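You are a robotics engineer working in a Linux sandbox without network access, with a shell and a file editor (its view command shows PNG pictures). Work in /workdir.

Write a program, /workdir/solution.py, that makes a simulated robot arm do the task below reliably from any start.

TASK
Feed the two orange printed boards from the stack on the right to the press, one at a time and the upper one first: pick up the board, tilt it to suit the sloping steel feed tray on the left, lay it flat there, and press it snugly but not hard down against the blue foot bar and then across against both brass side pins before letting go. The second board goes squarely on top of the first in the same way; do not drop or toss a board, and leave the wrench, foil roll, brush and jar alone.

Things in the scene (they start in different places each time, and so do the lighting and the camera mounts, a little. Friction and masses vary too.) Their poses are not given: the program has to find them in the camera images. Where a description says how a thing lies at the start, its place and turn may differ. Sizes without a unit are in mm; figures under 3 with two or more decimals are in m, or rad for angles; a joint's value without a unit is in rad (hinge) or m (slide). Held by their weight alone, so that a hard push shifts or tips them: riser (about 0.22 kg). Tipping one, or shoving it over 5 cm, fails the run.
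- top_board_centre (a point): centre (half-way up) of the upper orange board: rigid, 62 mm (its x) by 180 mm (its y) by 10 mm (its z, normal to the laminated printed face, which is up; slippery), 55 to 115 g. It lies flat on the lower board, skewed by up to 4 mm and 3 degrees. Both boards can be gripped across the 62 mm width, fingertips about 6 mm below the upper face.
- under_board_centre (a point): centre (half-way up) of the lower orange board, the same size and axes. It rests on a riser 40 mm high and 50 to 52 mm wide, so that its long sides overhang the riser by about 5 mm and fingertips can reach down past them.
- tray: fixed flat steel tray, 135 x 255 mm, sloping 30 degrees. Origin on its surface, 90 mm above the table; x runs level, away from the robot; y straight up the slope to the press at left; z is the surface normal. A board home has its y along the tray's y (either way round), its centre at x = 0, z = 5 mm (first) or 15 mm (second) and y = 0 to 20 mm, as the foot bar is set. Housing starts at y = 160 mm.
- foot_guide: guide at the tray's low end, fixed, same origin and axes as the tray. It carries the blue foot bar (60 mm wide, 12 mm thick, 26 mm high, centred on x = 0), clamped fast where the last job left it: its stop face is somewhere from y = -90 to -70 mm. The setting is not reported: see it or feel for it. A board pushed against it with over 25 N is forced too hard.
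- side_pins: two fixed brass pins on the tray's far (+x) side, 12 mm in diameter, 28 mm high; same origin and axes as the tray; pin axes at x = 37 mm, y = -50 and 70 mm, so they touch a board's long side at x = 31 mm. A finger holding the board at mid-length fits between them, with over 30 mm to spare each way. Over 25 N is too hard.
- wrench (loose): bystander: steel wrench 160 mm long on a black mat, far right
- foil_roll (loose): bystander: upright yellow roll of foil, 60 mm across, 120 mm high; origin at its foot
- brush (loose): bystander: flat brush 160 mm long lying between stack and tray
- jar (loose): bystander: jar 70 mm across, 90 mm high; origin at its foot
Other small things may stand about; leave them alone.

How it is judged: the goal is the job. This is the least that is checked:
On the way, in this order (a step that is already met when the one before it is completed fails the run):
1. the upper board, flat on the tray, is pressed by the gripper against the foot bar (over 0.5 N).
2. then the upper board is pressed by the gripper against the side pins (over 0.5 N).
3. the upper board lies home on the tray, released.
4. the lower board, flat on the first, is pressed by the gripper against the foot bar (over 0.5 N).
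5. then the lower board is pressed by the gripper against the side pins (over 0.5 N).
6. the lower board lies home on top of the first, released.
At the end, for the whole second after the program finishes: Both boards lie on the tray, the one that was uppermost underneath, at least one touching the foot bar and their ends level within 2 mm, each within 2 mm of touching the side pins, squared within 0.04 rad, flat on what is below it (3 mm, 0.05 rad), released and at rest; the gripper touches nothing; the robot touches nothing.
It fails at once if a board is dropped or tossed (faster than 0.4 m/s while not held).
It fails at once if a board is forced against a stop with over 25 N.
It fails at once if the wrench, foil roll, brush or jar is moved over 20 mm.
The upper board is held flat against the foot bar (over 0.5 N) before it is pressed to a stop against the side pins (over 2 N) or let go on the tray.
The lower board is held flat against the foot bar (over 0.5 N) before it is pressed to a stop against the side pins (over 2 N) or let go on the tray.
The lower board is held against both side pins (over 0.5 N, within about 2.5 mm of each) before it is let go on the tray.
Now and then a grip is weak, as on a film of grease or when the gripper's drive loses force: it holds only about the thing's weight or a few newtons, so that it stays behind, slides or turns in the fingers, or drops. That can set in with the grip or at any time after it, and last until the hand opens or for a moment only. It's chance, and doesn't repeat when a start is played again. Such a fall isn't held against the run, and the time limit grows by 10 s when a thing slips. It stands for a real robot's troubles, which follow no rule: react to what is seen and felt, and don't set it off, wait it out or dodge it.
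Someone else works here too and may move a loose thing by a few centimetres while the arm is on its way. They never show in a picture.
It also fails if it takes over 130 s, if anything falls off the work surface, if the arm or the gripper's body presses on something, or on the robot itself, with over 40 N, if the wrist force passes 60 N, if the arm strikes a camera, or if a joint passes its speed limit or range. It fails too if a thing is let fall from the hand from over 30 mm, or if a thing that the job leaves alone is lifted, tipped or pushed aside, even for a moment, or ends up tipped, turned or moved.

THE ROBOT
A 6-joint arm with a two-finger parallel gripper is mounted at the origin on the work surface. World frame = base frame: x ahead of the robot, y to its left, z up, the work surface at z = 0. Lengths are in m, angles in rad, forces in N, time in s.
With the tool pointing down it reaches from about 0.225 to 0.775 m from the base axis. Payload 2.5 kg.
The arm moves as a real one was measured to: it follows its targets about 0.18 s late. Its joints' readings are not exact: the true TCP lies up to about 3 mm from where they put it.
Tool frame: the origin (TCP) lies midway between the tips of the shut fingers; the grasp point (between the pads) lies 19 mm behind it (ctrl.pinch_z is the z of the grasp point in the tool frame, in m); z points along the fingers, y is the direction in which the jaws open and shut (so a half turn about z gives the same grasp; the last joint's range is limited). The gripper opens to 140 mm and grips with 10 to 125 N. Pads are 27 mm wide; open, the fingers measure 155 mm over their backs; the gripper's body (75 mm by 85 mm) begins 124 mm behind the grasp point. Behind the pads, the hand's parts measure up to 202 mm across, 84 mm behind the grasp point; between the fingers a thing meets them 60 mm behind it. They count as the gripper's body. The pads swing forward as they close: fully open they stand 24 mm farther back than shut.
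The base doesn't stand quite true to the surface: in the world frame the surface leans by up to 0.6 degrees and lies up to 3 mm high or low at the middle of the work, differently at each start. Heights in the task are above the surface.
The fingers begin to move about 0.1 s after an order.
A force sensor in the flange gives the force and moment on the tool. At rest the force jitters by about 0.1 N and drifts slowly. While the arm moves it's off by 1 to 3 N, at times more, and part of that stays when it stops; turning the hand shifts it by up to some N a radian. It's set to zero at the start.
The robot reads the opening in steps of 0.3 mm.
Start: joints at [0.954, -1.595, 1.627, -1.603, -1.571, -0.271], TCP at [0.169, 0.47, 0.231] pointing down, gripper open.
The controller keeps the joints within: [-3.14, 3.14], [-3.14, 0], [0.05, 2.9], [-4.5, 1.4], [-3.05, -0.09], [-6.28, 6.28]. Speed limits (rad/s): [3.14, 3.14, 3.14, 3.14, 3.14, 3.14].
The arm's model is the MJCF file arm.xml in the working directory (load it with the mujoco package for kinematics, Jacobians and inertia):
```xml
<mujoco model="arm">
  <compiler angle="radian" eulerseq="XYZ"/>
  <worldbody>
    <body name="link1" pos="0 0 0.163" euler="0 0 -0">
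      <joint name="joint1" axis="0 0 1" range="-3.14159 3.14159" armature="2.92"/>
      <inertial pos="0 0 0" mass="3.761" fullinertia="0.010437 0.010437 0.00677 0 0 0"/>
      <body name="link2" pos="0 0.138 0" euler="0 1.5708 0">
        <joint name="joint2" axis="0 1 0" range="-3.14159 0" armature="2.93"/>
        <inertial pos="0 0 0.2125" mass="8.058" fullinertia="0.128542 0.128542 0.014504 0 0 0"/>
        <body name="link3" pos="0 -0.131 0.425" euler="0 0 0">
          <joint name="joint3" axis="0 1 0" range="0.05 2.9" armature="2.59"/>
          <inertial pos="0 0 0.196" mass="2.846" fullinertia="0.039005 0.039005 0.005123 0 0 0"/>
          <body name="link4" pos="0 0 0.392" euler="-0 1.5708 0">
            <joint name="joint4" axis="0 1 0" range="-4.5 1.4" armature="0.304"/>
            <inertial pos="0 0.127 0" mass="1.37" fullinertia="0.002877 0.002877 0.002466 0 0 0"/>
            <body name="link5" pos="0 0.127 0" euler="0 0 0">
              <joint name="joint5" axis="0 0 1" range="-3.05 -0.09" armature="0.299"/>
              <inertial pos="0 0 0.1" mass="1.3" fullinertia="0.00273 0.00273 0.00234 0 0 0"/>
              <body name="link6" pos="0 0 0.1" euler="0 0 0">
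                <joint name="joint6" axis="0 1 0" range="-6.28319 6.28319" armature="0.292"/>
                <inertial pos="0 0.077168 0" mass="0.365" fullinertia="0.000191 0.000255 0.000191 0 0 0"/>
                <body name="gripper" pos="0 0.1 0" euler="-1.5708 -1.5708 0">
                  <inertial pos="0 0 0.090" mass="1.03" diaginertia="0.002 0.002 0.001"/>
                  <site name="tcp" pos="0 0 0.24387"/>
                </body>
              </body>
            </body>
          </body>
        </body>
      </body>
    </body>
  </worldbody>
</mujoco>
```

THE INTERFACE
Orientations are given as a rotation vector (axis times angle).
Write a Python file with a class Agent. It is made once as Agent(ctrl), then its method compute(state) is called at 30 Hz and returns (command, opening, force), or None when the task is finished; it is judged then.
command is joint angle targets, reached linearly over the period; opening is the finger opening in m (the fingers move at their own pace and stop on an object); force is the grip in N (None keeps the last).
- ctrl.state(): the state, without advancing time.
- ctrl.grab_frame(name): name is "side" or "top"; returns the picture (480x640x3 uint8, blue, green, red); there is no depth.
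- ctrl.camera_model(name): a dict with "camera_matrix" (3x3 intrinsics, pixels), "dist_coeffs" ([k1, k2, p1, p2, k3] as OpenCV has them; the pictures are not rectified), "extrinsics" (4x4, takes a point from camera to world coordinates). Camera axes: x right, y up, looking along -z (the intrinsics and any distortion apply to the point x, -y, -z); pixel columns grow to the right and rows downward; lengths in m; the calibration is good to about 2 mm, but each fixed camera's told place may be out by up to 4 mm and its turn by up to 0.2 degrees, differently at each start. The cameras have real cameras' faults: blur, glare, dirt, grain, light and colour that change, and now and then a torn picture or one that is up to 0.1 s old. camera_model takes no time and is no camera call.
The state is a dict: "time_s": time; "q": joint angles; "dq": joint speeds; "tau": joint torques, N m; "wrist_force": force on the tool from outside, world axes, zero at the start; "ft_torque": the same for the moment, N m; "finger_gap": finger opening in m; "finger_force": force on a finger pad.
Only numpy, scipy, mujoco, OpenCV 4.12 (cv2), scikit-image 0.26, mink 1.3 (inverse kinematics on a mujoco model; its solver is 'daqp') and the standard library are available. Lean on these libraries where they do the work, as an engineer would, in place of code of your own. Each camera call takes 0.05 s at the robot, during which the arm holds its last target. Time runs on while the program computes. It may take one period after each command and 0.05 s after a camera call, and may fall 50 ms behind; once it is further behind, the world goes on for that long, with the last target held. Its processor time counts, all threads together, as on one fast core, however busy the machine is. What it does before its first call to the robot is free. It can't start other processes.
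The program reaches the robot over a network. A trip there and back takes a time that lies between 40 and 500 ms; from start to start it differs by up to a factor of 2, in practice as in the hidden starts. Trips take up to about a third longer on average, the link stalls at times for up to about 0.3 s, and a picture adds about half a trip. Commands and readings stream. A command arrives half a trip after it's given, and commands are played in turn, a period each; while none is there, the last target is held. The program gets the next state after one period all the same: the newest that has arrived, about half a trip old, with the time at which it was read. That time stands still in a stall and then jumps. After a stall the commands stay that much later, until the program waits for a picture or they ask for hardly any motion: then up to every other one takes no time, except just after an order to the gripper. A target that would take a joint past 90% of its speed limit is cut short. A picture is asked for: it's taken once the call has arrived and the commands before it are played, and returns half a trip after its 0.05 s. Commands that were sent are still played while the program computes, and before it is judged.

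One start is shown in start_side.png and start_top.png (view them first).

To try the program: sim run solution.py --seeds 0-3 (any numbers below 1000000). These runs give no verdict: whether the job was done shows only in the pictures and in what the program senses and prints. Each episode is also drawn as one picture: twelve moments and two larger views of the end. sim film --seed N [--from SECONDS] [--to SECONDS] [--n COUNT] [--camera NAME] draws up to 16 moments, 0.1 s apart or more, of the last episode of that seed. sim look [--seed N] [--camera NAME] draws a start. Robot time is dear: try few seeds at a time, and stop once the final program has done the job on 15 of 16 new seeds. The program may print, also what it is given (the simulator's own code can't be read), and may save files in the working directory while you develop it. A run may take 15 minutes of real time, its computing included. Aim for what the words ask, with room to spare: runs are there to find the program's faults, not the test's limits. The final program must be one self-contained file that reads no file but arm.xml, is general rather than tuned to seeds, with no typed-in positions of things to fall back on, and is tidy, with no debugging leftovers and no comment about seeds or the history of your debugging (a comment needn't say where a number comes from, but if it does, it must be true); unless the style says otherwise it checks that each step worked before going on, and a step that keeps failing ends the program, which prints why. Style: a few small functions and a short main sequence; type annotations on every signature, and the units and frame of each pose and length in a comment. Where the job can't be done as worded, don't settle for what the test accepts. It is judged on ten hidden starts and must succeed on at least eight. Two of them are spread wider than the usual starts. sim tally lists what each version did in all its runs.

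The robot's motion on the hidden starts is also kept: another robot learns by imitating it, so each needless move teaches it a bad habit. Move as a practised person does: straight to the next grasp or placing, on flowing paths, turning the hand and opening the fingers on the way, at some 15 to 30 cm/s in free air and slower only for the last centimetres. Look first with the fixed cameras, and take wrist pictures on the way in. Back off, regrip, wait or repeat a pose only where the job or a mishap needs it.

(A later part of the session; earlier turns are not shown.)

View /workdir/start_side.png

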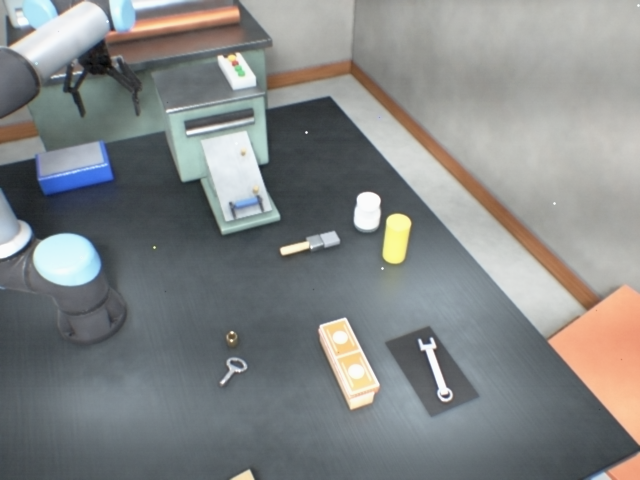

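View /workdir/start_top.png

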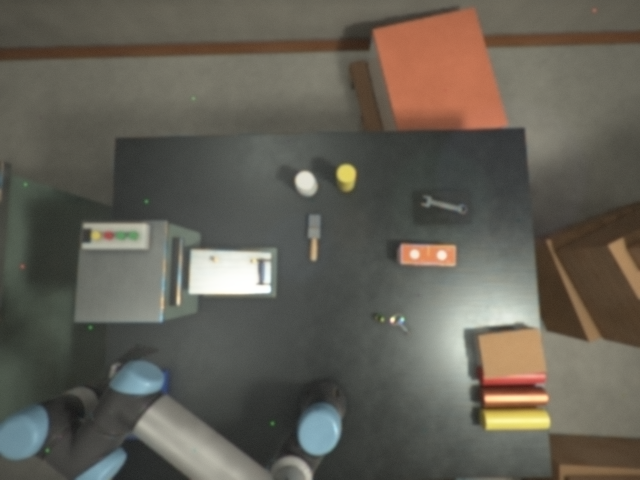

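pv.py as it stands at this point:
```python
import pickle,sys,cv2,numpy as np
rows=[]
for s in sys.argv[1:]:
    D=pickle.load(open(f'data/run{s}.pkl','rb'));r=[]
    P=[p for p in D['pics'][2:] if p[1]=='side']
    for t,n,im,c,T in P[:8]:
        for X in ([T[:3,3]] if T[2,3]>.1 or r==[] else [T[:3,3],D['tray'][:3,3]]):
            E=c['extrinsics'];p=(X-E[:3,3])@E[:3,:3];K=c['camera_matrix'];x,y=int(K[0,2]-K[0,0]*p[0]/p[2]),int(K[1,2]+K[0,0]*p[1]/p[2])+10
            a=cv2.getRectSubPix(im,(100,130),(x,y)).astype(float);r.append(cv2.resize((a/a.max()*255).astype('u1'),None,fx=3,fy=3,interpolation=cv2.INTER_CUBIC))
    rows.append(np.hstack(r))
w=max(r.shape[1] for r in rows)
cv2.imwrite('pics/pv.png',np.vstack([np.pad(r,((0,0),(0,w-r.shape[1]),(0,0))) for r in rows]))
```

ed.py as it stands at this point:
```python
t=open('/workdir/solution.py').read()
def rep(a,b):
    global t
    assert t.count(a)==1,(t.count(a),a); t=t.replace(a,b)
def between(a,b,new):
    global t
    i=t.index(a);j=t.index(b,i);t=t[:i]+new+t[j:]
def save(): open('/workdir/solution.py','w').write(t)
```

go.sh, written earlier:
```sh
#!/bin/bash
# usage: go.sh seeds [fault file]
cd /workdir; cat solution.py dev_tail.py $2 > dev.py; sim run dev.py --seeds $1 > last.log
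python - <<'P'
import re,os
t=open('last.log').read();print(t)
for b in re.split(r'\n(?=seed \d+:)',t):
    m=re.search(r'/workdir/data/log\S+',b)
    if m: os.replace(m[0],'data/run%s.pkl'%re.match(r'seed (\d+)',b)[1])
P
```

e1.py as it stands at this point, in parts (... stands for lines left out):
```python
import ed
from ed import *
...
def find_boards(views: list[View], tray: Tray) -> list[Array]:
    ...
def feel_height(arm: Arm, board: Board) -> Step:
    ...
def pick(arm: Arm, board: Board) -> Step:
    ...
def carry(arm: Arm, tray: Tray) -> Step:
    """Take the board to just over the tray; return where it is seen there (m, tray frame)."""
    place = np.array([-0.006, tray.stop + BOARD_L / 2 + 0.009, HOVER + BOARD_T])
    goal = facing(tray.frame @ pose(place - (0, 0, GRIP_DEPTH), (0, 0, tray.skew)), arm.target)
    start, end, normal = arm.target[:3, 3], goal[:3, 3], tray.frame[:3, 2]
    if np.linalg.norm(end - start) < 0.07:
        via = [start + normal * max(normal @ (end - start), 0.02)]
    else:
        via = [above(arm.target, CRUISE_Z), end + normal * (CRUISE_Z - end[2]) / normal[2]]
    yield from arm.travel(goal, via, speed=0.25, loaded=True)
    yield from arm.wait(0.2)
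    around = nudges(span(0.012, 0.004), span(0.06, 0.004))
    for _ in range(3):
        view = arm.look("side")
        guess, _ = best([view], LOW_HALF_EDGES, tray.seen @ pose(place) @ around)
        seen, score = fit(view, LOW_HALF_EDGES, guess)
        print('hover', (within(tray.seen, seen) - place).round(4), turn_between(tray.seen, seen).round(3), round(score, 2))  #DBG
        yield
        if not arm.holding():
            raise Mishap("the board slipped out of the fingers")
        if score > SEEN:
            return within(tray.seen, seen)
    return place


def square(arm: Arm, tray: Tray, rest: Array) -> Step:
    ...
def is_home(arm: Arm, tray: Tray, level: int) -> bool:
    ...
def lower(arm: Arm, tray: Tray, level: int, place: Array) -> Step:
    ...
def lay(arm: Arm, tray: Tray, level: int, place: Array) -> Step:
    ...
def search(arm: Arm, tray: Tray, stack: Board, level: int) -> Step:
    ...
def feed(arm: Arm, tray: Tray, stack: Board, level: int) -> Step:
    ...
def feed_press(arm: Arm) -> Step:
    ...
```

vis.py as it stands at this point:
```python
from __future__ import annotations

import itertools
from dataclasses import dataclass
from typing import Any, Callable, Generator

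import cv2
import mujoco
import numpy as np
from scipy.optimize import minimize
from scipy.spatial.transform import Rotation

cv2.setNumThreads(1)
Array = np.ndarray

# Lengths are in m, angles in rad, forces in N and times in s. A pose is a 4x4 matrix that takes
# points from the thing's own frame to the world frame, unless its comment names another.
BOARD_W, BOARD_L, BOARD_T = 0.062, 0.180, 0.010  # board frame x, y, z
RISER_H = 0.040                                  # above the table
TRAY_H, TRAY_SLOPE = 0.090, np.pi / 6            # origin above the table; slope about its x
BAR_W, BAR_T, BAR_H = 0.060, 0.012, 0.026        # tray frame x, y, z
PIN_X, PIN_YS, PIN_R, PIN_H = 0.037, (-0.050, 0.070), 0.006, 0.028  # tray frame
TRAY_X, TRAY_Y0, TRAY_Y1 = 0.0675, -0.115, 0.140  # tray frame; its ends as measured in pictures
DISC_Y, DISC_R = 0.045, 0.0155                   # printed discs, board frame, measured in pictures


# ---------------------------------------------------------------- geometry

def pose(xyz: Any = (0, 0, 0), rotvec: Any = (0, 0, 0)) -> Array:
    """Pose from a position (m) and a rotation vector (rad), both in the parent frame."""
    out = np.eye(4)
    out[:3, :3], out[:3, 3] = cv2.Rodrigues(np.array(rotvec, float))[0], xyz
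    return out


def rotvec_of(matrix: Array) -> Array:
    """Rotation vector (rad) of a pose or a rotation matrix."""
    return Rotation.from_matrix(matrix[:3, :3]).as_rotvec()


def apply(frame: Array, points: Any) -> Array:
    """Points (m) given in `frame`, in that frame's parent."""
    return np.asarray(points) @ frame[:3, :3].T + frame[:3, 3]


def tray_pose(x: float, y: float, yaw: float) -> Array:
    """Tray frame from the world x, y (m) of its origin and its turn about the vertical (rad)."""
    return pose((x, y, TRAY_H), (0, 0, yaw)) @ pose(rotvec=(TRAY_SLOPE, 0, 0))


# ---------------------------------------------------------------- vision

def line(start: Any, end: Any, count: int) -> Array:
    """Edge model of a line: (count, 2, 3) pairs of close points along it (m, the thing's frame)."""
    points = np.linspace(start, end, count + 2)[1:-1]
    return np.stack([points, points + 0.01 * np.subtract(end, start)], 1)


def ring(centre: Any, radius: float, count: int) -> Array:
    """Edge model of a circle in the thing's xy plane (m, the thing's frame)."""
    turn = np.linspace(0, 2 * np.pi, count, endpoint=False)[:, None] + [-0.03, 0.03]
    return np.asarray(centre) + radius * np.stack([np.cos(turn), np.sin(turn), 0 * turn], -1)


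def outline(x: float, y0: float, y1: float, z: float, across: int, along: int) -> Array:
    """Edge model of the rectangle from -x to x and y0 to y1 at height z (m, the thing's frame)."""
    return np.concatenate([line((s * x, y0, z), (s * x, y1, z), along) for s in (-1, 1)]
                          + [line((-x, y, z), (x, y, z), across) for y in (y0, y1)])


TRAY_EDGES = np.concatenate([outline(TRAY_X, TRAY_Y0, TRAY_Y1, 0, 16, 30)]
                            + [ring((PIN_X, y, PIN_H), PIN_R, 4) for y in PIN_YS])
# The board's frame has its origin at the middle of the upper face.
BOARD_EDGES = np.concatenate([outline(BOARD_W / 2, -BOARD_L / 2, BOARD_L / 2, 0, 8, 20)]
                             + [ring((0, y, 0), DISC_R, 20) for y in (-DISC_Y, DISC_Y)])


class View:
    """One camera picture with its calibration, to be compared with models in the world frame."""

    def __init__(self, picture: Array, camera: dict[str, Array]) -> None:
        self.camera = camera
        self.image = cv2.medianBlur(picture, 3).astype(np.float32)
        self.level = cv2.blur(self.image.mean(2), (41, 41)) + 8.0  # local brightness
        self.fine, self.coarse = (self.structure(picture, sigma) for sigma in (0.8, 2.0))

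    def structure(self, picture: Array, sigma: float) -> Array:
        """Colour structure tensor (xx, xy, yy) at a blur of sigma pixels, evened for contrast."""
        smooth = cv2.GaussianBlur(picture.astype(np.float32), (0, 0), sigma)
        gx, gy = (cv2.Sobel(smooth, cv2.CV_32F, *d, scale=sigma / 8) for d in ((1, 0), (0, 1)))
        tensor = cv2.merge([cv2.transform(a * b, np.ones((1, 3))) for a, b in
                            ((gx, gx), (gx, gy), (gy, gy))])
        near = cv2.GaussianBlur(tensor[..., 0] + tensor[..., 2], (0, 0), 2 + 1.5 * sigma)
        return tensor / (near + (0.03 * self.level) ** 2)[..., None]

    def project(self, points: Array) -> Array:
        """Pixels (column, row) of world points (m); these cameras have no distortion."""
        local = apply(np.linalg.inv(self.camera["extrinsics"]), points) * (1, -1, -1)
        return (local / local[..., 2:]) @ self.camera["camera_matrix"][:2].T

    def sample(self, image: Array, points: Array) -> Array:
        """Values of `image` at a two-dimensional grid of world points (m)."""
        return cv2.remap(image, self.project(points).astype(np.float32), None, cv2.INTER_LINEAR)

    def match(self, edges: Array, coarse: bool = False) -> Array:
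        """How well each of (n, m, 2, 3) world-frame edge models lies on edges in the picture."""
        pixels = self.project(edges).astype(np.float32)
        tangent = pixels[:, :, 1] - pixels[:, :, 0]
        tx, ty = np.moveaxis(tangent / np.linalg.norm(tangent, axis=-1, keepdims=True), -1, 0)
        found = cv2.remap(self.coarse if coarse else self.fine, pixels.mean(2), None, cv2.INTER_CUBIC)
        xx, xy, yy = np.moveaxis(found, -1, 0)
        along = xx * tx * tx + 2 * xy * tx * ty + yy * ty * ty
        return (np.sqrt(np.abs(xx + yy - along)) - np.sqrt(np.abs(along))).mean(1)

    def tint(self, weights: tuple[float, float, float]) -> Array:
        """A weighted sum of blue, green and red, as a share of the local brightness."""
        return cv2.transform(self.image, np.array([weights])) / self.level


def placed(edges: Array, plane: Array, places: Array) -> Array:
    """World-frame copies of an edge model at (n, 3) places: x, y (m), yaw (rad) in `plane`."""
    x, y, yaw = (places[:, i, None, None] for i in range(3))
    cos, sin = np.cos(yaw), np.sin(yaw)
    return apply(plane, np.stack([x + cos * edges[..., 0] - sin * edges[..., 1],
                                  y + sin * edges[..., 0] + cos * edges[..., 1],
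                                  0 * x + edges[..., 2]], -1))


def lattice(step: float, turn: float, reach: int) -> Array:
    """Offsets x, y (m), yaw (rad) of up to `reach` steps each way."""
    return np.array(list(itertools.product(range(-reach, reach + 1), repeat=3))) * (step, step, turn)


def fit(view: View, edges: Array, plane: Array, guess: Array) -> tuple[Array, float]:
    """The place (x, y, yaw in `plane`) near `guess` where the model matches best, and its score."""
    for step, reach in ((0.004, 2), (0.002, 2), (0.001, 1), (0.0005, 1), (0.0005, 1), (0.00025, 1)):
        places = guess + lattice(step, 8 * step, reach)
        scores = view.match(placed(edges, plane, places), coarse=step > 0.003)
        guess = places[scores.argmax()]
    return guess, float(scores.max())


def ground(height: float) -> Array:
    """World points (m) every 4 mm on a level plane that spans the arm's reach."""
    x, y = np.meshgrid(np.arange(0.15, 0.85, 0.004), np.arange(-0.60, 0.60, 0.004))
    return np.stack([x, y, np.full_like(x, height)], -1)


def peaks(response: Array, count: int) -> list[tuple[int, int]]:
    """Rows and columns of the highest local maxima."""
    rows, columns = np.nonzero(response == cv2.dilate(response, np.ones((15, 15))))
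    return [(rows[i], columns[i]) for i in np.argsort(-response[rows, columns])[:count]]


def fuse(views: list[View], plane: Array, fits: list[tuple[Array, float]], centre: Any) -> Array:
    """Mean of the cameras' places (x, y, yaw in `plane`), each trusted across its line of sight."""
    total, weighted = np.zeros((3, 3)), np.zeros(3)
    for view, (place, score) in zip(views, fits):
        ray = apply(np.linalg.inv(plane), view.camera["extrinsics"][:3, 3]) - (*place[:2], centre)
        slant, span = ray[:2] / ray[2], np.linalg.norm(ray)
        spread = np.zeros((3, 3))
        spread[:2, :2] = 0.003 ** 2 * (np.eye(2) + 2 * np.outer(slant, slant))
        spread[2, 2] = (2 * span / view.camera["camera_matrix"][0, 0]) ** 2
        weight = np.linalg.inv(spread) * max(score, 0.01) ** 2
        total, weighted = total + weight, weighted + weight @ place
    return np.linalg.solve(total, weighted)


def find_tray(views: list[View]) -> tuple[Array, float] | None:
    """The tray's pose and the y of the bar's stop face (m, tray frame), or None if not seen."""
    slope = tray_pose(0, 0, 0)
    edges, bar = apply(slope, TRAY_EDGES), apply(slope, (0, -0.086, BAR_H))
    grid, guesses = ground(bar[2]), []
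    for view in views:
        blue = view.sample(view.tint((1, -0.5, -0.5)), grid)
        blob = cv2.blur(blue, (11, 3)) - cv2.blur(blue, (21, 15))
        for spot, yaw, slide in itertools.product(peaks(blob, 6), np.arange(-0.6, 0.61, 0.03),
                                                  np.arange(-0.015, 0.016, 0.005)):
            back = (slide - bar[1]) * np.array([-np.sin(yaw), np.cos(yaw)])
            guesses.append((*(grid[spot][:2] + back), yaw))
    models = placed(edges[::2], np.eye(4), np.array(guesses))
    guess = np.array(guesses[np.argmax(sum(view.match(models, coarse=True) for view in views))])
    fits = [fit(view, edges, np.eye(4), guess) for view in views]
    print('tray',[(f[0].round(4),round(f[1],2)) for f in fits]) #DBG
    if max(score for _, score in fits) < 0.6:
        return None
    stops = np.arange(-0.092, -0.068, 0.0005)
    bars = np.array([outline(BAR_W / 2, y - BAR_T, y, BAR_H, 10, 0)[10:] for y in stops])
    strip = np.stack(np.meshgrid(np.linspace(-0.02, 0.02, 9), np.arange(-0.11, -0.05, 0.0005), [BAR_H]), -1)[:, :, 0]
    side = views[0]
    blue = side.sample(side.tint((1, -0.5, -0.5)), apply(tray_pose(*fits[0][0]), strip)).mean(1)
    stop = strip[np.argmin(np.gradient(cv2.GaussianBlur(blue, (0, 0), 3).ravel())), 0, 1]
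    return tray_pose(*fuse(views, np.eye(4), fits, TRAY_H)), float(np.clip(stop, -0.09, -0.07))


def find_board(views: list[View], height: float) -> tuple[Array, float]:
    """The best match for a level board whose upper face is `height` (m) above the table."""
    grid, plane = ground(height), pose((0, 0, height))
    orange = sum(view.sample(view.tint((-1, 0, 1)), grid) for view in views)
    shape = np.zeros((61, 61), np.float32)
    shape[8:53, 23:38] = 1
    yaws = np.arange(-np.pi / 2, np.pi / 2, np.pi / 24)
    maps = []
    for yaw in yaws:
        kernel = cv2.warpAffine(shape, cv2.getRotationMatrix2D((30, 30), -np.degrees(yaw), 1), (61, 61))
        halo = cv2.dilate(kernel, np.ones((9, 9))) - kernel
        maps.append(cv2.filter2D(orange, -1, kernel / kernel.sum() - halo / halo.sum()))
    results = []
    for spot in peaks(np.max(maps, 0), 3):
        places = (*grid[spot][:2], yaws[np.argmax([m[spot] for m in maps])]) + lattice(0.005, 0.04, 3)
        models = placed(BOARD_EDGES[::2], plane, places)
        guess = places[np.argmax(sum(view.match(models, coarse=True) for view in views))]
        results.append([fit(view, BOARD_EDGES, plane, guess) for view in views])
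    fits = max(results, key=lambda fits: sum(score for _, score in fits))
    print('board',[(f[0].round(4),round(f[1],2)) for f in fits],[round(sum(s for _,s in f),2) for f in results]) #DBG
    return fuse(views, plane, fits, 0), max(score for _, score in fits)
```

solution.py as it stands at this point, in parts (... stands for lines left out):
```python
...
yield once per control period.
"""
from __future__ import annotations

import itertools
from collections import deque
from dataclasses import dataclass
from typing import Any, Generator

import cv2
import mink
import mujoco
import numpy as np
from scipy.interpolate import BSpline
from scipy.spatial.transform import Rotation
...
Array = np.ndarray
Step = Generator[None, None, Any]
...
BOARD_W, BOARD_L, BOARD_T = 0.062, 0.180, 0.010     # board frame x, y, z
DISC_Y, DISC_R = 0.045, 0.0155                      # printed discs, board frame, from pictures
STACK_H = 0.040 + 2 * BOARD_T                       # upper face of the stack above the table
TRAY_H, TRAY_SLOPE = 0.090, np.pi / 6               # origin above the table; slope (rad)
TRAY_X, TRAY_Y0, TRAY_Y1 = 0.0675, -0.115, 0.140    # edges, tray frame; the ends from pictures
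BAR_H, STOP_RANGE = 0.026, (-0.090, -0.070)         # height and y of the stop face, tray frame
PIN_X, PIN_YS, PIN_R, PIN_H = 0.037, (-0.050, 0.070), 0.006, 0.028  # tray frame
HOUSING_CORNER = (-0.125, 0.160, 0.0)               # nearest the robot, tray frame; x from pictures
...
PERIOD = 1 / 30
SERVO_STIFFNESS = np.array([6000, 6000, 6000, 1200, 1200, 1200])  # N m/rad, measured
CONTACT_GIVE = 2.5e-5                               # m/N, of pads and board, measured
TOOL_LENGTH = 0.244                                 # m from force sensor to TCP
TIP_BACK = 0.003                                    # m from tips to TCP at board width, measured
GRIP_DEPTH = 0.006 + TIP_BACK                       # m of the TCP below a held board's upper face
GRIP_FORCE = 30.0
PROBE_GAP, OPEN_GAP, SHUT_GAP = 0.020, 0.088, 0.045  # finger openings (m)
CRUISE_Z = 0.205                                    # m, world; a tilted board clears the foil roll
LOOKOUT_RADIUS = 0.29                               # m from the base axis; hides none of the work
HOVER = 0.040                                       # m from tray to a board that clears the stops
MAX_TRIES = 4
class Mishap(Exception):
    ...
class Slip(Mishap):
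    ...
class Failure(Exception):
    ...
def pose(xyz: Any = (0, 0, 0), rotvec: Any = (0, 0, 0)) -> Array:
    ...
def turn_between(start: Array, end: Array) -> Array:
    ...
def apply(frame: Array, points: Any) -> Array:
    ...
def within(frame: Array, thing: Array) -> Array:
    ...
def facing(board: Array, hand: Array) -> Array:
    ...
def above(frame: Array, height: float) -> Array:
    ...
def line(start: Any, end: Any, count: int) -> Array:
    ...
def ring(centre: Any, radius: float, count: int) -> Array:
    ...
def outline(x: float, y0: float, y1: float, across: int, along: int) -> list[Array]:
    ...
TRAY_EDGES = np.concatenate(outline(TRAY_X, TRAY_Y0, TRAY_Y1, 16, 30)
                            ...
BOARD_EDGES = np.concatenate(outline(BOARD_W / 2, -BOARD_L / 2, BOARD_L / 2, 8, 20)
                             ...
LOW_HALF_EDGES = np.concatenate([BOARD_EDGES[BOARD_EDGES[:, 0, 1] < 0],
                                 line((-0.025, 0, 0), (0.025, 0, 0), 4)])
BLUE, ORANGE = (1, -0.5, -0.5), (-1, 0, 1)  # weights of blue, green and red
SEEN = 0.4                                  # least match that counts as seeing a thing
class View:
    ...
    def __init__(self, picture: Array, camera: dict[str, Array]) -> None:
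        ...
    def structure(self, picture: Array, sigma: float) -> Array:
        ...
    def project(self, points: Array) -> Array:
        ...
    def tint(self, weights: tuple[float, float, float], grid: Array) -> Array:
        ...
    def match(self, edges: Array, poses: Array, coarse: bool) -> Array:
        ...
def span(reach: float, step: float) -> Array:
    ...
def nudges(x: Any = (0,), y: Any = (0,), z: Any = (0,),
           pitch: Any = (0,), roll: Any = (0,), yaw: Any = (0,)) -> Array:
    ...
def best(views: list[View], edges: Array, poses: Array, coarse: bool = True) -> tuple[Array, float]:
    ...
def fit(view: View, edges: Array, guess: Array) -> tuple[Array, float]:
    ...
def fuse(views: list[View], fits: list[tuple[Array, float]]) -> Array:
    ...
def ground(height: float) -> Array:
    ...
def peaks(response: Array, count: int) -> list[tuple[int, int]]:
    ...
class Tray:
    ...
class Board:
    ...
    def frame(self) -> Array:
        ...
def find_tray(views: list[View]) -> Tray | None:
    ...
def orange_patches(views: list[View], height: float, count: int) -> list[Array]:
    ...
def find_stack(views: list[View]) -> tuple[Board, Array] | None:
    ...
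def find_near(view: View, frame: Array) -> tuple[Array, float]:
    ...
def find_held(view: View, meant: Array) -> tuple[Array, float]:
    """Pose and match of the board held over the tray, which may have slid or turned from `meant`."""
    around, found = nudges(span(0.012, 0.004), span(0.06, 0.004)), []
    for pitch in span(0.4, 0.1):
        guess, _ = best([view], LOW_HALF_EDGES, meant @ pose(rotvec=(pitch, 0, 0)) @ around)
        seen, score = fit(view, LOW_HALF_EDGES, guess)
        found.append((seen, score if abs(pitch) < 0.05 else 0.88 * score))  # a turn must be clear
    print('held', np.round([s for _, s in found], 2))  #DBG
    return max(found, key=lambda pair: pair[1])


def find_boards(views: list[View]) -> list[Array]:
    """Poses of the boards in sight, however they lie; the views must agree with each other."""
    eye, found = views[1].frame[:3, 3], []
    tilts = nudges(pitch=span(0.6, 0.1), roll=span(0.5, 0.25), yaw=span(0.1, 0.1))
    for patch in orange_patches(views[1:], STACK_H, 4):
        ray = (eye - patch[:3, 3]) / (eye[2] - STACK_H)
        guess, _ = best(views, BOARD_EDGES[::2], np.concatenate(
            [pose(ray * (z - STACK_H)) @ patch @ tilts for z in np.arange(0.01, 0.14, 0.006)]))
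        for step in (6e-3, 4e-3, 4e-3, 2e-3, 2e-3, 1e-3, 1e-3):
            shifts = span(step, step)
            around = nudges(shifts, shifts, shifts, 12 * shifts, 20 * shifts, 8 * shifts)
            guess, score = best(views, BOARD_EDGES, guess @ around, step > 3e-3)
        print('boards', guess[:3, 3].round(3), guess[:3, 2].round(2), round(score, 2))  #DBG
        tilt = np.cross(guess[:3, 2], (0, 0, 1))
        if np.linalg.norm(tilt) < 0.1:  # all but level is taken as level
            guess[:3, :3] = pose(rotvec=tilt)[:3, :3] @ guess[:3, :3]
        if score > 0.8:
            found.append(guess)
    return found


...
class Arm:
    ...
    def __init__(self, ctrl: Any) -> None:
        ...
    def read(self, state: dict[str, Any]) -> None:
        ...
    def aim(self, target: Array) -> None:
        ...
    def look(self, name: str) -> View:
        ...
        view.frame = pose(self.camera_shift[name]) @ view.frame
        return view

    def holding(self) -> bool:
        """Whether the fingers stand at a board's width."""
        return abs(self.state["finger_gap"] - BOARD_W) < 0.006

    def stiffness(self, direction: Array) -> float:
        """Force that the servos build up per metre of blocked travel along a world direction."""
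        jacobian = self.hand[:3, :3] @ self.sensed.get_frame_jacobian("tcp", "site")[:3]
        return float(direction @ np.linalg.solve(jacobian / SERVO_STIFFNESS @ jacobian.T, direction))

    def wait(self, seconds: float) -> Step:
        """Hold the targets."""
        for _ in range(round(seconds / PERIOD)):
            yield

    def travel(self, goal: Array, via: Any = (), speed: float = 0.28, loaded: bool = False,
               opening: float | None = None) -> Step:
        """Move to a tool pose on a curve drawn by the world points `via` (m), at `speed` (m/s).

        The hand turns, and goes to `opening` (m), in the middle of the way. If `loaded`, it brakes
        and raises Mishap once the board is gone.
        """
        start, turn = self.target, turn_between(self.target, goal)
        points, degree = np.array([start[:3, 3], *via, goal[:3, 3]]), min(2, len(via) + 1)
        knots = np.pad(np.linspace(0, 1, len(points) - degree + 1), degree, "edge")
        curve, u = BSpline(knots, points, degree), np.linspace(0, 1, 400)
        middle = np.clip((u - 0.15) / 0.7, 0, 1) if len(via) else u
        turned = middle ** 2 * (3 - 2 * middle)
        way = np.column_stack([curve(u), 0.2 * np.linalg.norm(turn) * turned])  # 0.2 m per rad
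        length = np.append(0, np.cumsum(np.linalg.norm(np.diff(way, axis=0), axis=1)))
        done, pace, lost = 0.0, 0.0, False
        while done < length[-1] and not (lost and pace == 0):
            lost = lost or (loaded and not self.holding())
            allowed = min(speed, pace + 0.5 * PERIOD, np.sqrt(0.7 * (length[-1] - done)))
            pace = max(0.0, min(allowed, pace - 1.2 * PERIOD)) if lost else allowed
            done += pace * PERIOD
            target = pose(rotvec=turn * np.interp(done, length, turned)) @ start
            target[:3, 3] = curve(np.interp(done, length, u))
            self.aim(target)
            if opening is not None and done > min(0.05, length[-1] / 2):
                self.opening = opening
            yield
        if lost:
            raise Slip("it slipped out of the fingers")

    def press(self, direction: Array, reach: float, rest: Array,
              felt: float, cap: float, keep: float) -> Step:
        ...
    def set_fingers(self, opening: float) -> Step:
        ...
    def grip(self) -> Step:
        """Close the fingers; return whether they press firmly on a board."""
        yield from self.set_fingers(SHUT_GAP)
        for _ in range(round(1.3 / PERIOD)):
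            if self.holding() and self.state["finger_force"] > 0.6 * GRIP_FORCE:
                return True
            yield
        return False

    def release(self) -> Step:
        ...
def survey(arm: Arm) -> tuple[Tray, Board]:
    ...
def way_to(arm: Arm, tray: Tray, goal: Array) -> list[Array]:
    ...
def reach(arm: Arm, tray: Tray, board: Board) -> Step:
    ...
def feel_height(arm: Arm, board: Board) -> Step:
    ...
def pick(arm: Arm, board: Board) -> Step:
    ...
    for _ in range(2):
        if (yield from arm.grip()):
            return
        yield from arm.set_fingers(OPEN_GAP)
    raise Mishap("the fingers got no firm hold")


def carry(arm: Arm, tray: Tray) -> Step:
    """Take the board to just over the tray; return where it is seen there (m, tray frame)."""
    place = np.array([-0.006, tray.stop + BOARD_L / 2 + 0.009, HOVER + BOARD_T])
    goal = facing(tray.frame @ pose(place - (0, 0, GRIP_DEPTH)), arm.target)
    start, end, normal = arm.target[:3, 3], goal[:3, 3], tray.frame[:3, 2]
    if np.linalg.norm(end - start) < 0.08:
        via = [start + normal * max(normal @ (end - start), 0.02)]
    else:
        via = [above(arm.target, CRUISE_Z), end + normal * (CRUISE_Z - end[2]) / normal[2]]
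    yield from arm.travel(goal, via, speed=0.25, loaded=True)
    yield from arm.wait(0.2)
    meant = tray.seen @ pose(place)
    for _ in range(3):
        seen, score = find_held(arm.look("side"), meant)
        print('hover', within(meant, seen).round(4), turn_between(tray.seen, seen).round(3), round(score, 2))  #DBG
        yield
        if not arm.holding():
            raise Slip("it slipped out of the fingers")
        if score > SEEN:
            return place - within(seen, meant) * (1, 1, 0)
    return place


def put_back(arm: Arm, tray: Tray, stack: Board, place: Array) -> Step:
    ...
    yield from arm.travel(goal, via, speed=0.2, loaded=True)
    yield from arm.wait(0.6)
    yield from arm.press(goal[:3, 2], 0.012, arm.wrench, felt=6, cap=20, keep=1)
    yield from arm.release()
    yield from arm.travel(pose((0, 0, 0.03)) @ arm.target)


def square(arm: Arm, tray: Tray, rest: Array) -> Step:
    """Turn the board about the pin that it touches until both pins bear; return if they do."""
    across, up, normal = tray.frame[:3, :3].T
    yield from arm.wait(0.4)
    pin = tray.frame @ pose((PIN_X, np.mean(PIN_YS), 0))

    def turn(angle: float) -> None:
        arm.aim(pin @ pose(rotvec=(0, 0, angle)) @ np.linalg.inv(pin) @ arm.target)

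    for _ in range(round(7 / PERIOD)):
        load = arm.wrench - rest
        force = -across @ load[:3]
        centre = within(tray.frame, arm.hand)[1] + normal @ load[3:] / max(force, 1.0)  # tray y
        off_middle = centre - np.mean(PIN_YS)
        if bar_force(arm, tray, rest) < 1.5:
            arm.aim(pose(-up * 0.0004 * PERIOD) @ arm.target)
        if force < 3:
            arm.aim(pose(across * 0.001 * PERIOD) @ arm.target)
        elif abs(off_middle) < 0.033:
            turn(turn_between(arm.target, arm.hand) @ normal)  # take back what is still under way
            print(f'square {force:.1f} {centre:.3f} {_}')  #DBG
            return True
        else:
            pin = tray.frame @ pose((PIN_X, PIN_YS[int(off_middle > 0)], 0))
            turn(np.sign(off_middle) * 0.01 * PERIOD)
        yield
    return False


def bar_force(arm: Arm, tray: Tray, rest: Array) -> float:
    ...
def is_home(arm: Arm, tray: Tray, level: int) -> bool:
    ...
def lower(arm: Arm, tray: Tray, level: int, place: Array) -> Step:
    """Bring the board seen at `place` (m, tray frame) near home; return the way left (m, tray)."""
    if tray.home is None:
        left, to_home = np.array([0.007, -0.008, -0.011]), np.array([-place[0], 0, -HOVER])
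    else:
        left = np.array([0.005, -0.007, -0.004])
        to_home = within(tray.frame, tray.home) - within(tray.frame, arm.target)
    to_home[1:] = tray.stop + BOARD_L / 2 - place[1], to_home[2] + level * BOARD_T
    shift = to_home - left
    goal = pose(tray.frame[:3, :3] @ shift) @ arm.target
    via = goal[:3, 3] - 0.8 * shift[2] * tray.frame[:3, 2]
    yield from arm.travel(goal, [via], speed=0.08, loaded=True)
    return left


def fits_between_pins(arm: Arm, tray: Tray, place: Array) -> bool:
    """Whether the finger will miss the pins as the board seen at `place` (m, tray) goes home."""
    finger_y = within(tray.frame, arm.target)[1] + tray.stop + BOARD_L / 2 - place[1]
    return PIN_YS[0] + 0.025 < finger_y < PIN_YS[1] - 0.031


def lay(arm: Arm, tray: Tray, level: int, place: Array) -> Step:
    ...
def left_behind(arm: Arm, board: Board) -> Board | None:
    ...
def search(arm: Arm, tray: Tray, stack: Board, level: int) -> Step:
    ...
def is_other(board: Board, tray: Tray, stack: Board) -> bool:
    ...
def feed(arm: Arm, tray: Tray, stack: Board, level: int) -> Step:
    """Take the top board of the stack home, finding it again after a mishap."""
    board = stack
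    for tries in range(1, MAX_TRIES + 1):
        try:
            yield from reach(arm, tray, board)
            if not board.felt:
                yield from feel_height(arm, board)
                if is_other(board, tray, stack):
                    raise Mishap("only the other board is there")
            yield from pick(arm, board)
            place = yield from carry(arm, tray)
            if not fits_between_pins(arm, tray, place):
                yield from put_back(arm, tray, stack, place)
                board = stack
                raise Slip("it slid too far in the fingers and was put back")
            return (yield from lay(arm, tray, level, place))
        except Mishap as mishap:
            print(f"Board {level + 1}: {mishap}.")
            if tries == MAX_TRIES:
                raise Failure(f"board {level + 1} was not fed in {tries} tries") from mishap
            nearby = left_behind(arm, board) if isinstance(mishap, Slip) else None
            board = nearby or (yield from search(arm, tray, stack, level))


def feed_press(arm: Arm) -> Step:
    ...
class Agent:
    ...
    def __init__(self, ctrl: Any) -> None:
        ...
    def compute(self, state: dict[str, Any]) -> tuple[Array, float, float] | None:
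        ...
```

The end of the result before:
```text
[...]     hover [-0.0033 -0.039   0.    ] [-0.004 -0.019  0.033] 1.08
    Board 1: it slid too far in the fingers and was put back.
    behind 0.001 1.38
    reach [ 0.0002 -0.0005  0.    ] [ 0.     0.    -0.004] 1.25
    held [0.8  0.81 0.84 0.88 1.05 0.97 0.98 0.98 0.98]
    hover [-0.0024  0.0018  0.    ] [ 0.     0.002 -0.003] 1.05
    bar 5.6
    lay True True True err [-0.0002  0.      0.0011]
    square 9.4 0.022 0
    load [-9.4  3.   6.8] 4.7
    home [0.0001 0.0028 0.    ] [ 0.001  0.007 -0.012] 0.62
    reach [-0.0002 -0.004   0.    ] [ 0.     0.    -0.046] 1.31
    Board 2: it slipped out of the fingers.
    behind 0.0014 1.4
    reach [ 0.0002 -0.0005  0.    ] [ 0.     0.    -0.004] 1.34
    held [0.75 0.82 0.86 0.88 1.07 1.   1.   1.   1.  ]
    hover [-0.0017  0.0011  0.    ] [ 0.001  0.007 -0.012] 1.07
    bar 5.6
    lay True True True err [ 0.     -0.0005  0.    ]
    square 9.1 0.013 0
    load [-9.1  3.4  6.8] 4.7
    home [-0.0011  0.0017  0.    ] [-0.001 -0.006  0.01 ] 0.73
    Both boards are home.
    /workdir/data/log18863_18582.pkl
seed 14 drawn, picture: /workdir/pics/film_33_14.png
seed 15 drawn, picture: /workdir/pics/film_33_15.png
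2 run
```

```bash
cd /workdir; cat > ev.py <<'E'
import pickle,sys,numpy as np
L=pickle.load(open(f'data/run{sys.argv[1]}.pkl','rb'))['log']
p=None
for l in L:
    k=(l['tag'],round(l['finger_force']/4),round(l['finger_gap']*200) if 'carr' in l['tag'] else 0)
    if k!=p and ('carr' in l['tag'] or 'lay' in l['tag']): print(round(l['time_s'],2),l['tag'],round(l['finger_force'],1),round(l['finger_gap'],4),l['T'][:3,3].round(3))
    p=k
E
python ev.py 15 | head -70; python pv.py 14
```

View /workdir/pics/pv.png

```text
13.95 feed.carr.trav 29.7 0.0602 [ 0.475 -0.282  0.047]
13.97 feed.carr.trav 30.1 0.0602 [ 0.475 -0.282  0.047]
14.18 feed.carr.trav 14.8 0.0611 [ 0.475 -0.282  0.047]
14.21 feed.carr.trav 7.8 0.0614 [ 0.475 -0.282  0.047]
14.27 feed.carr.trav 5.9 0.0617 [ 0.475 -0.281  0.047]
14.68 feed.carr.trav 1.9 0.0614 [ 0.475 -0.281  0.054]
14.71 feed.carr.trav 0.0 0.0525 [ 0.475 -0.281  0.057]
14.73 feed.carr.trav 0.0 0.0464 [ 0.475 -0.281  0.06 ]
19.52 feed.carr.trav 28.6 0.0602 [ 0.475 -0.244  0.047]
20.06 feed.carr.trav 30.1 0.0602 [ 0.475 -0.244  0.047]
22.26 feed.carr.wait 30.1 0.0602 [0.498 0.118 0.18 ]
22.46 feed.carr 30.1 0.0602 [0.501 0.152 0.162]
36.94 feed.carr.trav 30.3 0.0602 [ 0.475 -0.285  0.047]
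37.48 feed.carr.trav 30.0 0.0602 [ 0.475 -0.285  0.047]
37.52 feed.carr.trav 30.2 0.0602 [ 0.475 -0.284  0.047]
39.86 feed.carr.wait 30.2 0.0602 [0.499 0.124 0.177]
40.05 feed.carr 30.2 0.0602 [0.501 0.155 0.16 ]
40.81 feed.lay.lowe.trav 30.2 0.0602 [0.504 0.179 0.135]
41.32 feed.lay.pres 30.2 0.0602 [0.504 0.179 0.135]
58.37 feed.lay.squa.wait 30.4 0.0602 [0.514 0.188 0.097]
58.77 feed.lay.rele.set_ 30.8 0.0602 [0.514 0.188 0.097]
64.66 feed.carr.trav 28.4 0.0602 [ 0.475 -0.287  0.037]
64.7 feed.carr.trav 30.1 0.0602 [ 0.475 -0.287  0.037]
64.89 feed.carr.trav 12.5 0.0611 [ 0.475 -0.287  0.037]
64.93 feed.carr.trav 5.6 0.0617 [ 0.475 -0.287  0.036]
65.38 feed.carr.trav 0.0 0.0608 [ 0.474 -0.287  0.043]
65.4 feed.carr.trav 0.0 0.0513 [ 0.474 -0.287  0.045]
65.44 feed.carr.trav 0.0 0.0454 [ 0.474 -0.286  0.049]
69.45 feed.carr.trav 29.9 0.0602 [ 0.474 -0.287  0.037]
69.47 feed.carr.trav 30.0 0.0602 [ 0.474 -0.287  0.037]
69.94 feed.carr.trav 29.9 0.0602 [ 0.474 -0.287  0.037]
69.97 feed.carr.trav 30.1 0.0602 [ 0.474 -0.287  0.037]
72.38 feed.carr.wait 30.2 0.0602 [0.498 0.121 0.178]
72.58 feed.carr 30.2 0.0602 [0.501 0.156 0.159]
73.33 feed.lay.lowe.trav 30.2 0.0602 [0.504 0.179 0.135]
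73.79 feed.lay.pres 30.2 0.0602 [0.504 0.179 0.135]
85.0 feed.lay.squa.wait 30.5 0.0602 [0.513 0.183 0.105]
85.39 feed.lay.rele.set_ 30.8 0.0602 [0.513 0.183 0.105]
```

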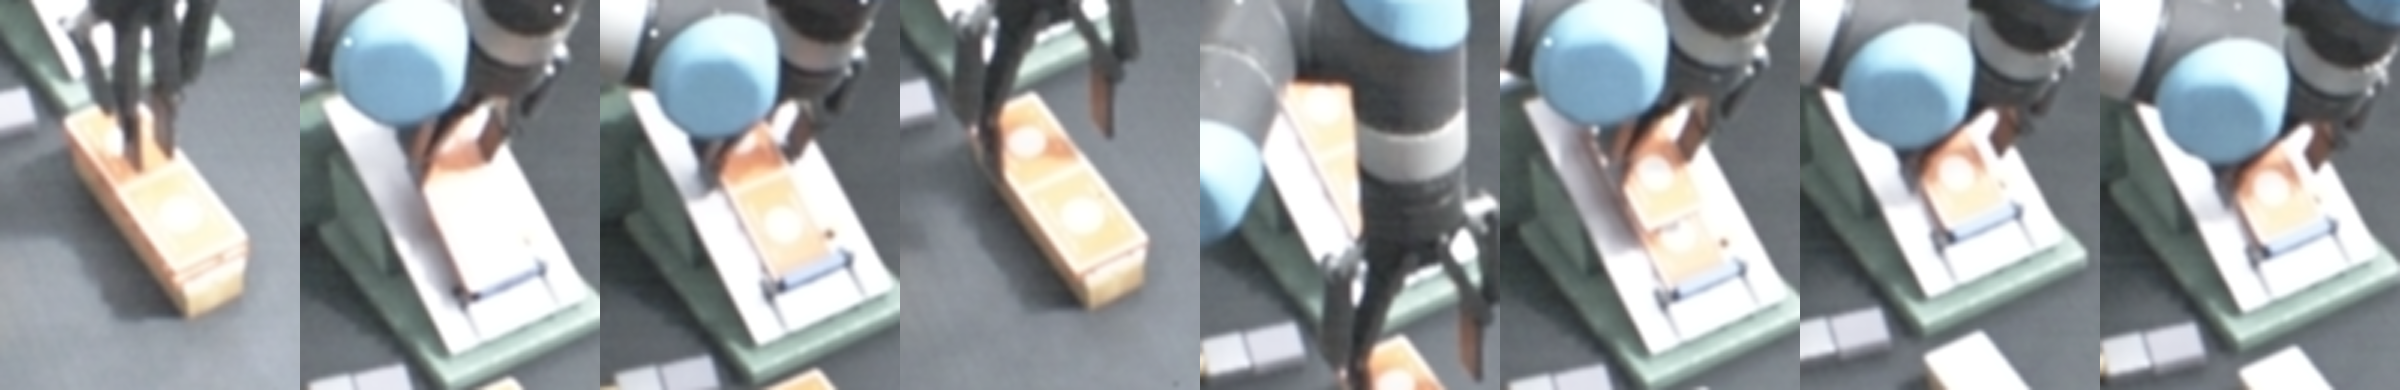

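```bash
cd /workdir; cat > e3.py <<'E'
from ed import *
between('    around, found = nudges(span(0.012, 0.004), span(0.06, 0.004)), []','def find_boards','''    around = nudges(span(0.012, 0.004), span(0.06, 0.004))
    return fit(view, LOW_HALF_EDGES, best([view], LOW_HALF_EDGES, meant @ around)[0])


''')
rep("which may have slid or turned from `meant`","which may have slid from `meant`")
rep("return place - within(seen, meant) * (1, 1, 0)","return within(tray.seen, seen)")
rep('''    def stiffness(''','''    def firm(self) -> bool:
        """Whether the fingers press on a board with about the force that was asked for."""
        return self.holding() and self.state["finger_force"] > 0.75 * GRIP_FORCE

    def stiffness(''')
rep('''if self.holding() and self.state["finger_force"] > 0.6 * GRIP_FORCE:''','if self.firm():')
rep('''speed: float = 0.28, loaded: bool = False,
               opening: float | None = None) -> Step:''','''speed: float = 0.28, opening: float | None = None,
               unless: Callable[[], bool] = lambda: False) -> Step:''')
rep('''The hand turns, and goes to `opening` (m), in the middle of the way. If `loaded`, it brakes
        and raises Mishap once the board is gone.''','''The hand turns and goes to `opening` (m) on the way. It brakes as soon as `unless` holds.
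        Returns whether it went on undisturbed.''')
rep('''        done, pace, lost = 0.0, 0.0, False
        while done < length[-1] and not (lost and pace == 0):
            lost = lost or (loaded and not self.holding())
''','''        done, pace, braking = 0.0, 0.0, False
        while done < length[-1] and not (braking and pace == 0):
            braking = braking or unless()
''')
rep("if lost else allowed","if braking else allowed")
rep('''        if lost:
            raise Slip("it slipped out of the fingers")
''','''        return not braking
''')
rep("from typing import Any, Generator","from typing import Any, Callable, Generator")
rep('''def carry(arm: Arm, tray: Tray) -> Step:''','''def put_back(arm: Arm, board: Board, slid: Array) -> Step:
    """Set the board down where it was taken; it lies `slid` (m, world) off centre in the hand."""
    normal = board.seen[:3, 2]
    goal = facing(board.frame() @ pose((0, 0, 0.008 - GRIP_DEPTH)), arm.target)
    goal = goal @ pose(-slid @ arm.target[:3, :3])
    far = np.linalg.norm(within(goal, arm.target)[:2]) > 0.05
    via = [above(end, CRUISE_Z + 0.02) for end in (arm.target, goal)]
    yield from arm.travel(goal, via if far else [goal[:3, 3] + 0.01 * normal], speed=0.2)
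    yield from arm.wait(0.6)
    yield from arm.press(-normal, 0.008, arm.wrench, felt=4, cap=26, keep=0)
    yield from arm.release()
    yield from arm.travel(pose(0.018 * normal) @ arm.target)


def carry(arm: Arm, tray: Tray, board: Board) -> Step:''')
between('    yield from arm.travel(goal, via, speed=0.25, loaded=True)','def square(','''
    def in_trouble() -> bool:
        near_start = np.linalg.norm(arm.target[:3, 3] - start) < 0.08
        return not (arm.firm() if near_start else arm.holding())

    if not (yield from arm.travel(goal, via, speed=0.25, unless=in_trouble)):
        yield from arm.wait(0.6)
        if not arm.holding():
            raise Slip("it slipped out of the fingers")
        yield from put_back(arm, board, np.zeros(3))
        raise Slip("the grip went weak, so it was put back")
    yield from arm.wait(0.2)
    place = yield from look_at_held(arm, tray, place)
    slid = place[1] - within(tray.frame, arm.target)[1]
    if not PIN_YS[0] + 0.025 < tray.stop + BOARD_L / 2 - slid < PIN_YS[1] - 0.031:
        yield from put_back(arm, board, slid * tray.frame[:3, 1])
        raise Slip("it slid so far that a finger would meet a pin, so it was put back")
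    return place


def look_at_held(arm: Arm, tray: Tray, meant: Array) -> Step:
    """Return where the held board is seen, or else `meant` (both m, tray frame)."""
    for _ in range(3):
        seen, score = find_held(arm.look("side"), tray.seen @ pose(meant))
        print('hover', (within(tray.seen, seen) - meant).round(4), turn_between(tray.seen, seen).round(3), round(score, 2))  #DBG
        yield
        if not arm.holding():
            raise Slip("it slipped out of the fingers")
        if score > SEEN:
            return within(tray.seen, seen)
    return meant


''')
between('def fits_between_pins','def lay(','')
rep('''    yield from arm.travel(goal, [via], speed=0.08, loaded=True)
''','''    if not (yield from arm.travel(goal, [via], speed=0.08, unless=lambda: not arm.holding())):
        raise Mishap("it slipped out of the fingers over the tray")
''')
between('''            place = yield from carry(arm, tray)''','''            return (yield from lay''','''            place = yield from carry(arm, tray, board)
''')
save()
E
python e3.py
cat > f_drop.py <<'E'

def fault(s, st, tag, out):
    m=s.mem; k=int(abs(s.arm.camera_shift['top'][0])*1e7)
    if tag=='feed.carr.trav' and s.level==k%2 and 'done' not in m:
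        m.setdefault('y0',s.arm.target[1,3]); fr=(s.arm.target[1,3]-m['y0'])/(s.tray[1,3]-m['y0'])
        if fr>[.08,.3,.55,.9][(k//2)%4]:
            m['done']=6; print('INJECT drop',s.level,round(fr,2),st['time_s'])
    if m.get('done',0)>0:
        m['done']-=1; return out[0],.07,out[2]
    return out
E
./go.sh 16-21 f_drop.py
```

```text
seed 16: ran (104.76 s, 2.2 s of it while the program computed)
  peaks (forces smoothed over 0.04 s; joint_speed as a share of its limit): {'wrist_N': 29.84, 'joint_speed': 0.4}
  printed:
    reach [-0.001  -0.0002  0.    ] [0.   0.   0.02] 0.8
    offset [-0.0034 -0.003   0.0039]
    hover [0.001  0.0027 0.    ] [ 0.001  0.015 -0.026] 0.99
    bar 5.7
    lay True True True err [-0.0003  0.0006  0.0031]
    square 5.8 0.040 41
    load [-5.8  4.7  6.9] 5.9
    home [ 0.     0.003 -0.   ] [-0.    -0.002  0.003] 1.07
    reach [ 0.0028 -0.003   0.    ] [ 0.     0.    -0.068] 0.81
    Board 2: the grip went weak, so it was put back.
    behind 0.0005 0.79
    reach [ 0.0002 -0.      0.    ] [0. 0. 0.] 0.83
    INJECT drop 1 0.91 43.55
    Board 2: it slipped out of the fingers.
    behind 0.0104 0.66
    on tray [-0.004  0.002  0.02 ] 0.37
    boards [ 0.834 -0.096  0.114] [0.44 0.46 0.77] 0.4
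    boards [ 0.418 -0.171  0.009] [-0.11 -0.02  0.99] 1.16
    boards [ 0.727 -0.107  0.127] [-0.38  0.77  0.51] 0.36
    boards [ 0.14  -0.54   0.036] [ 0.03 -0.61  0.79] 0.32
    reach [-0.0005 -0.0005 -0.    ] [-0.001 -0.     0.01 ] 0.93
    offset [-0.0036 -0.0031  0.0056]
    Board 2: it slipped out of the fingers.
    behind 0.0116 1.1
    on tray [-0.002  0.006  0.02 ] 0.58
    boards [ 0.834 -0.099  0.114] [0.49 0.43 0.76] 0.39
    boards [ 0.43  -0.17   0.009] [-0.12 -0.02  0.99] 1.22
    boards [ 0.15  -0.547  0.054] [-0.09 -0.08  0.99] 0.3
    boards [ 0.204 -0.602  0.078] [-0.03  0.18  0.98] 0.33
    reach [-0.0005 -0.001  -0.    ] [-0.001 -0.     0.01 ] 0.98
    offset [-0.0037 -0.0031  0.0059]
    Board 2: the fingers got no firm hold.
    Stopped: board 2 was not fed in 4 tries.
    /workdir/data/log21327_18768.pkl
seed 17: ran (66.58 s, 1.27 s of it while the program computed)
  peaks (forces smoothed over 0.04 s; joint_speed as a share of its limit): {'wrist_N': 17.14, 'joint_speed': 0.31}
  printed:
    reach [-0.0005 -0.0002  0.    ] [0.    0.    0.004] 0.82
    offset [-0.0011  0.0031 -0.0006]
    hover [-0.0022 -0.0031  0.    ] [ 0.001  0.016 -0.028] 1.13
    bar 5.8
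    lay True True True err [-0.0003 -0.0022  0.0056]
    square 10.6 0.041 0
    load [-10.6   3.4   8.4] 4.9
    home [-0.0005  0.003   0.    ] [ 0.     0.003 -0.005] 1.24
    reach [ 0.003  -0.0039  0.    ] [0.    0.    0.038] 1.22
    INJECT drop 1 0.09 30.5333
    Board 2: it slipped out of the fingers.
    behind 0.0087 0.67
    on tray [-0.004  0.001  0.02 ] 1.38
    boards [ 0.522 -0.151  0.011] [-0.04 -0.03  1.  ] 0.86
    boards [0.585 0.13  0.106] [-0.15 -0.49  0.86] 1.33
    boards [0.698 0.027 0.142] [0.32 0.09 0.94] 0.29
    boards [ 0.217 -0.562  0.137] [-0.    0.38  0.93] 0.24
    reach [-0.0005 -0.0005  0.    ] [-0.  0.  0.] 0.59
    offset [-0.0011  0.0031 -0.0009]
    hover [-0.0056 -0.0033  0.    ] [ 0.     0.001 -0.002] 0.5
    bar 5.4
    lay True True True err [ 0.0001 -0.0033 -0.    ]
    square 10.8 0.011 0
    load [-10.8   4.3   8.2] 5.9
    home [-0.0005  0.0013  0.    ] [ 0.001  0.013 -0.023] 0.55
    Both boards are home.
    /workdir/data/log21328_18721.pkl
seed 18: ran (7.98 s, 0.78 s of it while the program computed)
  peaks (forces smoothed over 0.04 s; joint_speed as a share of its limit): {'wrist_N': 0.02, 'joint_speed': 0.0}
  printed:
    Stopped: the cameras do not show the stack.
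    /workdir/data/log21332_18669.pkl
seed 19: ran (69.28 s, 1.12 s of it while the program computed)
  peaks (forces smoothed over 0.04 s; joint_speed as a share of its limit): {'wrist_N': 17.69, 'joint_speed': 0.28}
  printed:
    reach [-0.0008 -0.0005  0.    ] [0.    0.    0.012] 0.96
    offset [ 0.0032  0.0019 -0.0005]
    INJECT drop 0 0.32 10.625
    Board 1: it slipped out of the fingers.
    behind 0.01 1.41
    on tray [0.036 0.027 0.01 ] 0.46
    boards [ 0.586 -0.191  0.05 ] [-0.13 -0.01  0.99] 1.3
    boards [ 0.559 -0.038  0.04 ] [-0.07  0.31  0.95] 1.17
    boards [0.769 0.009 0.02 ] [0.42 0.52 0.74] 0.35
    boards [ 0.562 -0.126  0.081] [-0.15 -0.11  0.98] 0.41
    reach [-0.0005 -0.0005 -0.    ] [0. 0. 0.] 0.99
    offset [ 0.0032  0.0018 -0.0008]
    hover [ 0.0002  0.     -0.    ] [ 0.     0.001 -0.002] 1.07
    bar 5.7
    lay True True True err [-0.0004 -0.0004  0.0061]
    square 5.6 0.040 25
    load [-5.6  2.9  5.6] 4.1
    home [-0.0005  0.0033  0.    ] [ 0.     0.001 -0.002] 0.84
    reach [ 0.0018 -0.0023  0.    ] [ 0.    0.   -0.05] 1.03
    hover [-0.     -0.0022 -0.    ] [ 0.     0.002 -0.003] 1.07
    bar 5.5
    lay True True True err [-0.0001 -0.0018 -0.0025]
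    square 10.0 0.032 0
    load [-10.    4.    7.9] 4.5
    home [-0.      0.0015  0.    ] [ 0.001  0.005 -0.009] 0.99
    Both boards are home.
    /workdir/data/log21334_18726.pkl
seed 20: ran (72.0 s, 1.23 s of it while the program computed)
  peaks (forces smoothed over 0.04 s; joint_speed as a share of its limit): {'wrist_N': 17.41, 'joint_speed': 0.39}
  printed:
    reach [-0.0008  0.      0.    ] [0.   0.   0.01] 1.27
    offset [-0.0005 -0.0007  0.0018]
    hover [-0.0025  0.0009  0.    ] [ 0.    -0.011  0.019] 1.07
    bar 5.7
    lay True True True err [-0.0019 -0.0005 -0.0003]
    square 6.8 0.039 25
    load [-6.8  3.4  7.2] 5.0
    home [-0.     -0.0002  0.    ] [-0.     0.008 -0.014] 1.05
    reach [0.0013 0.0035 0.    ] [ 0.     0.    -0.032] 0.85
    Board 2: it slipped out of the fingers.
    behind 0.0033 0.78
    reach [ 0.0032 -0.0003  0.    ] [ 0.     0.    -0.062] 1.08
    offset [-0.0005 -0.0007  0.0018]
    INJECT drop 1 0.3 37.7083
    Board 2: it slipped out of the fingers.
    behind 0.0115 0.78
    on tray [-0.004  0.002  0.02 ] 1.28
    boards [ 0.599 -0.094  0.022] [-0.05 -0.26  0.97] 1.32
    boards [0.594 0.138 0.098] [-0.03 -0.48  0.88] 1.22
    boards [0.777 0.036 0.009] [0.5  0.42 0.76] 0.41
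    boards [ 0.2   -0.605  0.048] [-0.03 -0.15  0.99] 0.29
    reach [-0.0003  0.0003  0.    ] [ 0.     0.001 -0.004] 1.3
    offset [-0.0006 -0.0011  0.0036]
    hover [-0.0015  0.0009  0.    ] [ 0.    -0.017  0.029] 1.06
    bar 5.1
    lay True True True err [-0.001  -0.0007  0.0022]
    square 6.4 -0.019 65
    load [-6.4  1.1  6.4] 1.3
    home [-0.0018  0.0003 -0.    ] [ 0.    -0.003  0.005] 1.14
    Both boards are home.
    /workdir/data/log22221_18742.pkl
seed 21: ran (77.2 s, 1.23 s of it while the program computed)
  peaks (forces smoothed over 0.04 s; joint_speed as a share of its limit): {'wrist_N': 19.95, 'joint_speed': 0.26}
  printed:
    reach [-0.0002 -0.0005  0.    ] [0.    0.    0.014] 0.83
    offset [0.0032 0.0036 0.0022]
    INJECT drop 0 0.56 10.9167
    Board 1: it slipped out of the fingers.
    behind 0.0078 1.4
    on tray [0.036 0.045 0.01 ] 0.53
    boards [ 0.555 -0.2    0.051] [-0.06  0.    1.  ] 1.38
    boards [0.487 0.061 0.018] [-0.03 -0.11  0.99] 1.34
    boards [ 0.218 -0.576  0.12 ] [-0.09  0.42  0.9 ] 0.27
    boards [ 0.163 -0.503  0.136] [0.61 0.23 0.76] 0.27
    reach [-0.      0.0005 -0.    ] [-0.    -0.     0.004] 0.94
    offset [0.0031 0.0033 0.0044]
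    hover [-0.0015 -0.0035  0.    ] [-0.003 -0.015  0.026] 0.84
    bar 5.5
    lay True True True err [-0.0001 -0.0024  0.0026]
    square 10.0 0.033 0
    load [-10.    1.7  10.3] 2.0
    home [0.0016 0.0011 0.    ] [ 0.003  0.019 -0.033] 0.66
    reach [-0.0028  0.0025  0.    ] [ 0.     0.    -0.038] 1.11
    hover [ 0.0003 -0.0027  0.    ] [ 0.002  0.009 -0.016] 0.9
    bar 5.6
    lay True True True err [-0.0003 -0.0025  0.0001]
    square 4.5 -0.023 29
    load [-4.5  1.1  3.8] 2.2
    home [-0.0012  0.0013  0.    ] [-0.002 -0.013  0.023] 0.83
    Both boards are home.
    /workdir/data/log24309_18801.pkl
seed 16 drawn, picture: /workdir/pics/film_39_16.png
seed 17 drawn, picture: /workdir/pics/film_39_17.png
seed 19 drawn, picture: /workdir/pics/film_39_19.png
seed 20 drawn, picture: /workdir/pics/film_39_20.png
seed 21 drawn, picture: /workdir/pics/film_39_21.png
6 run
```

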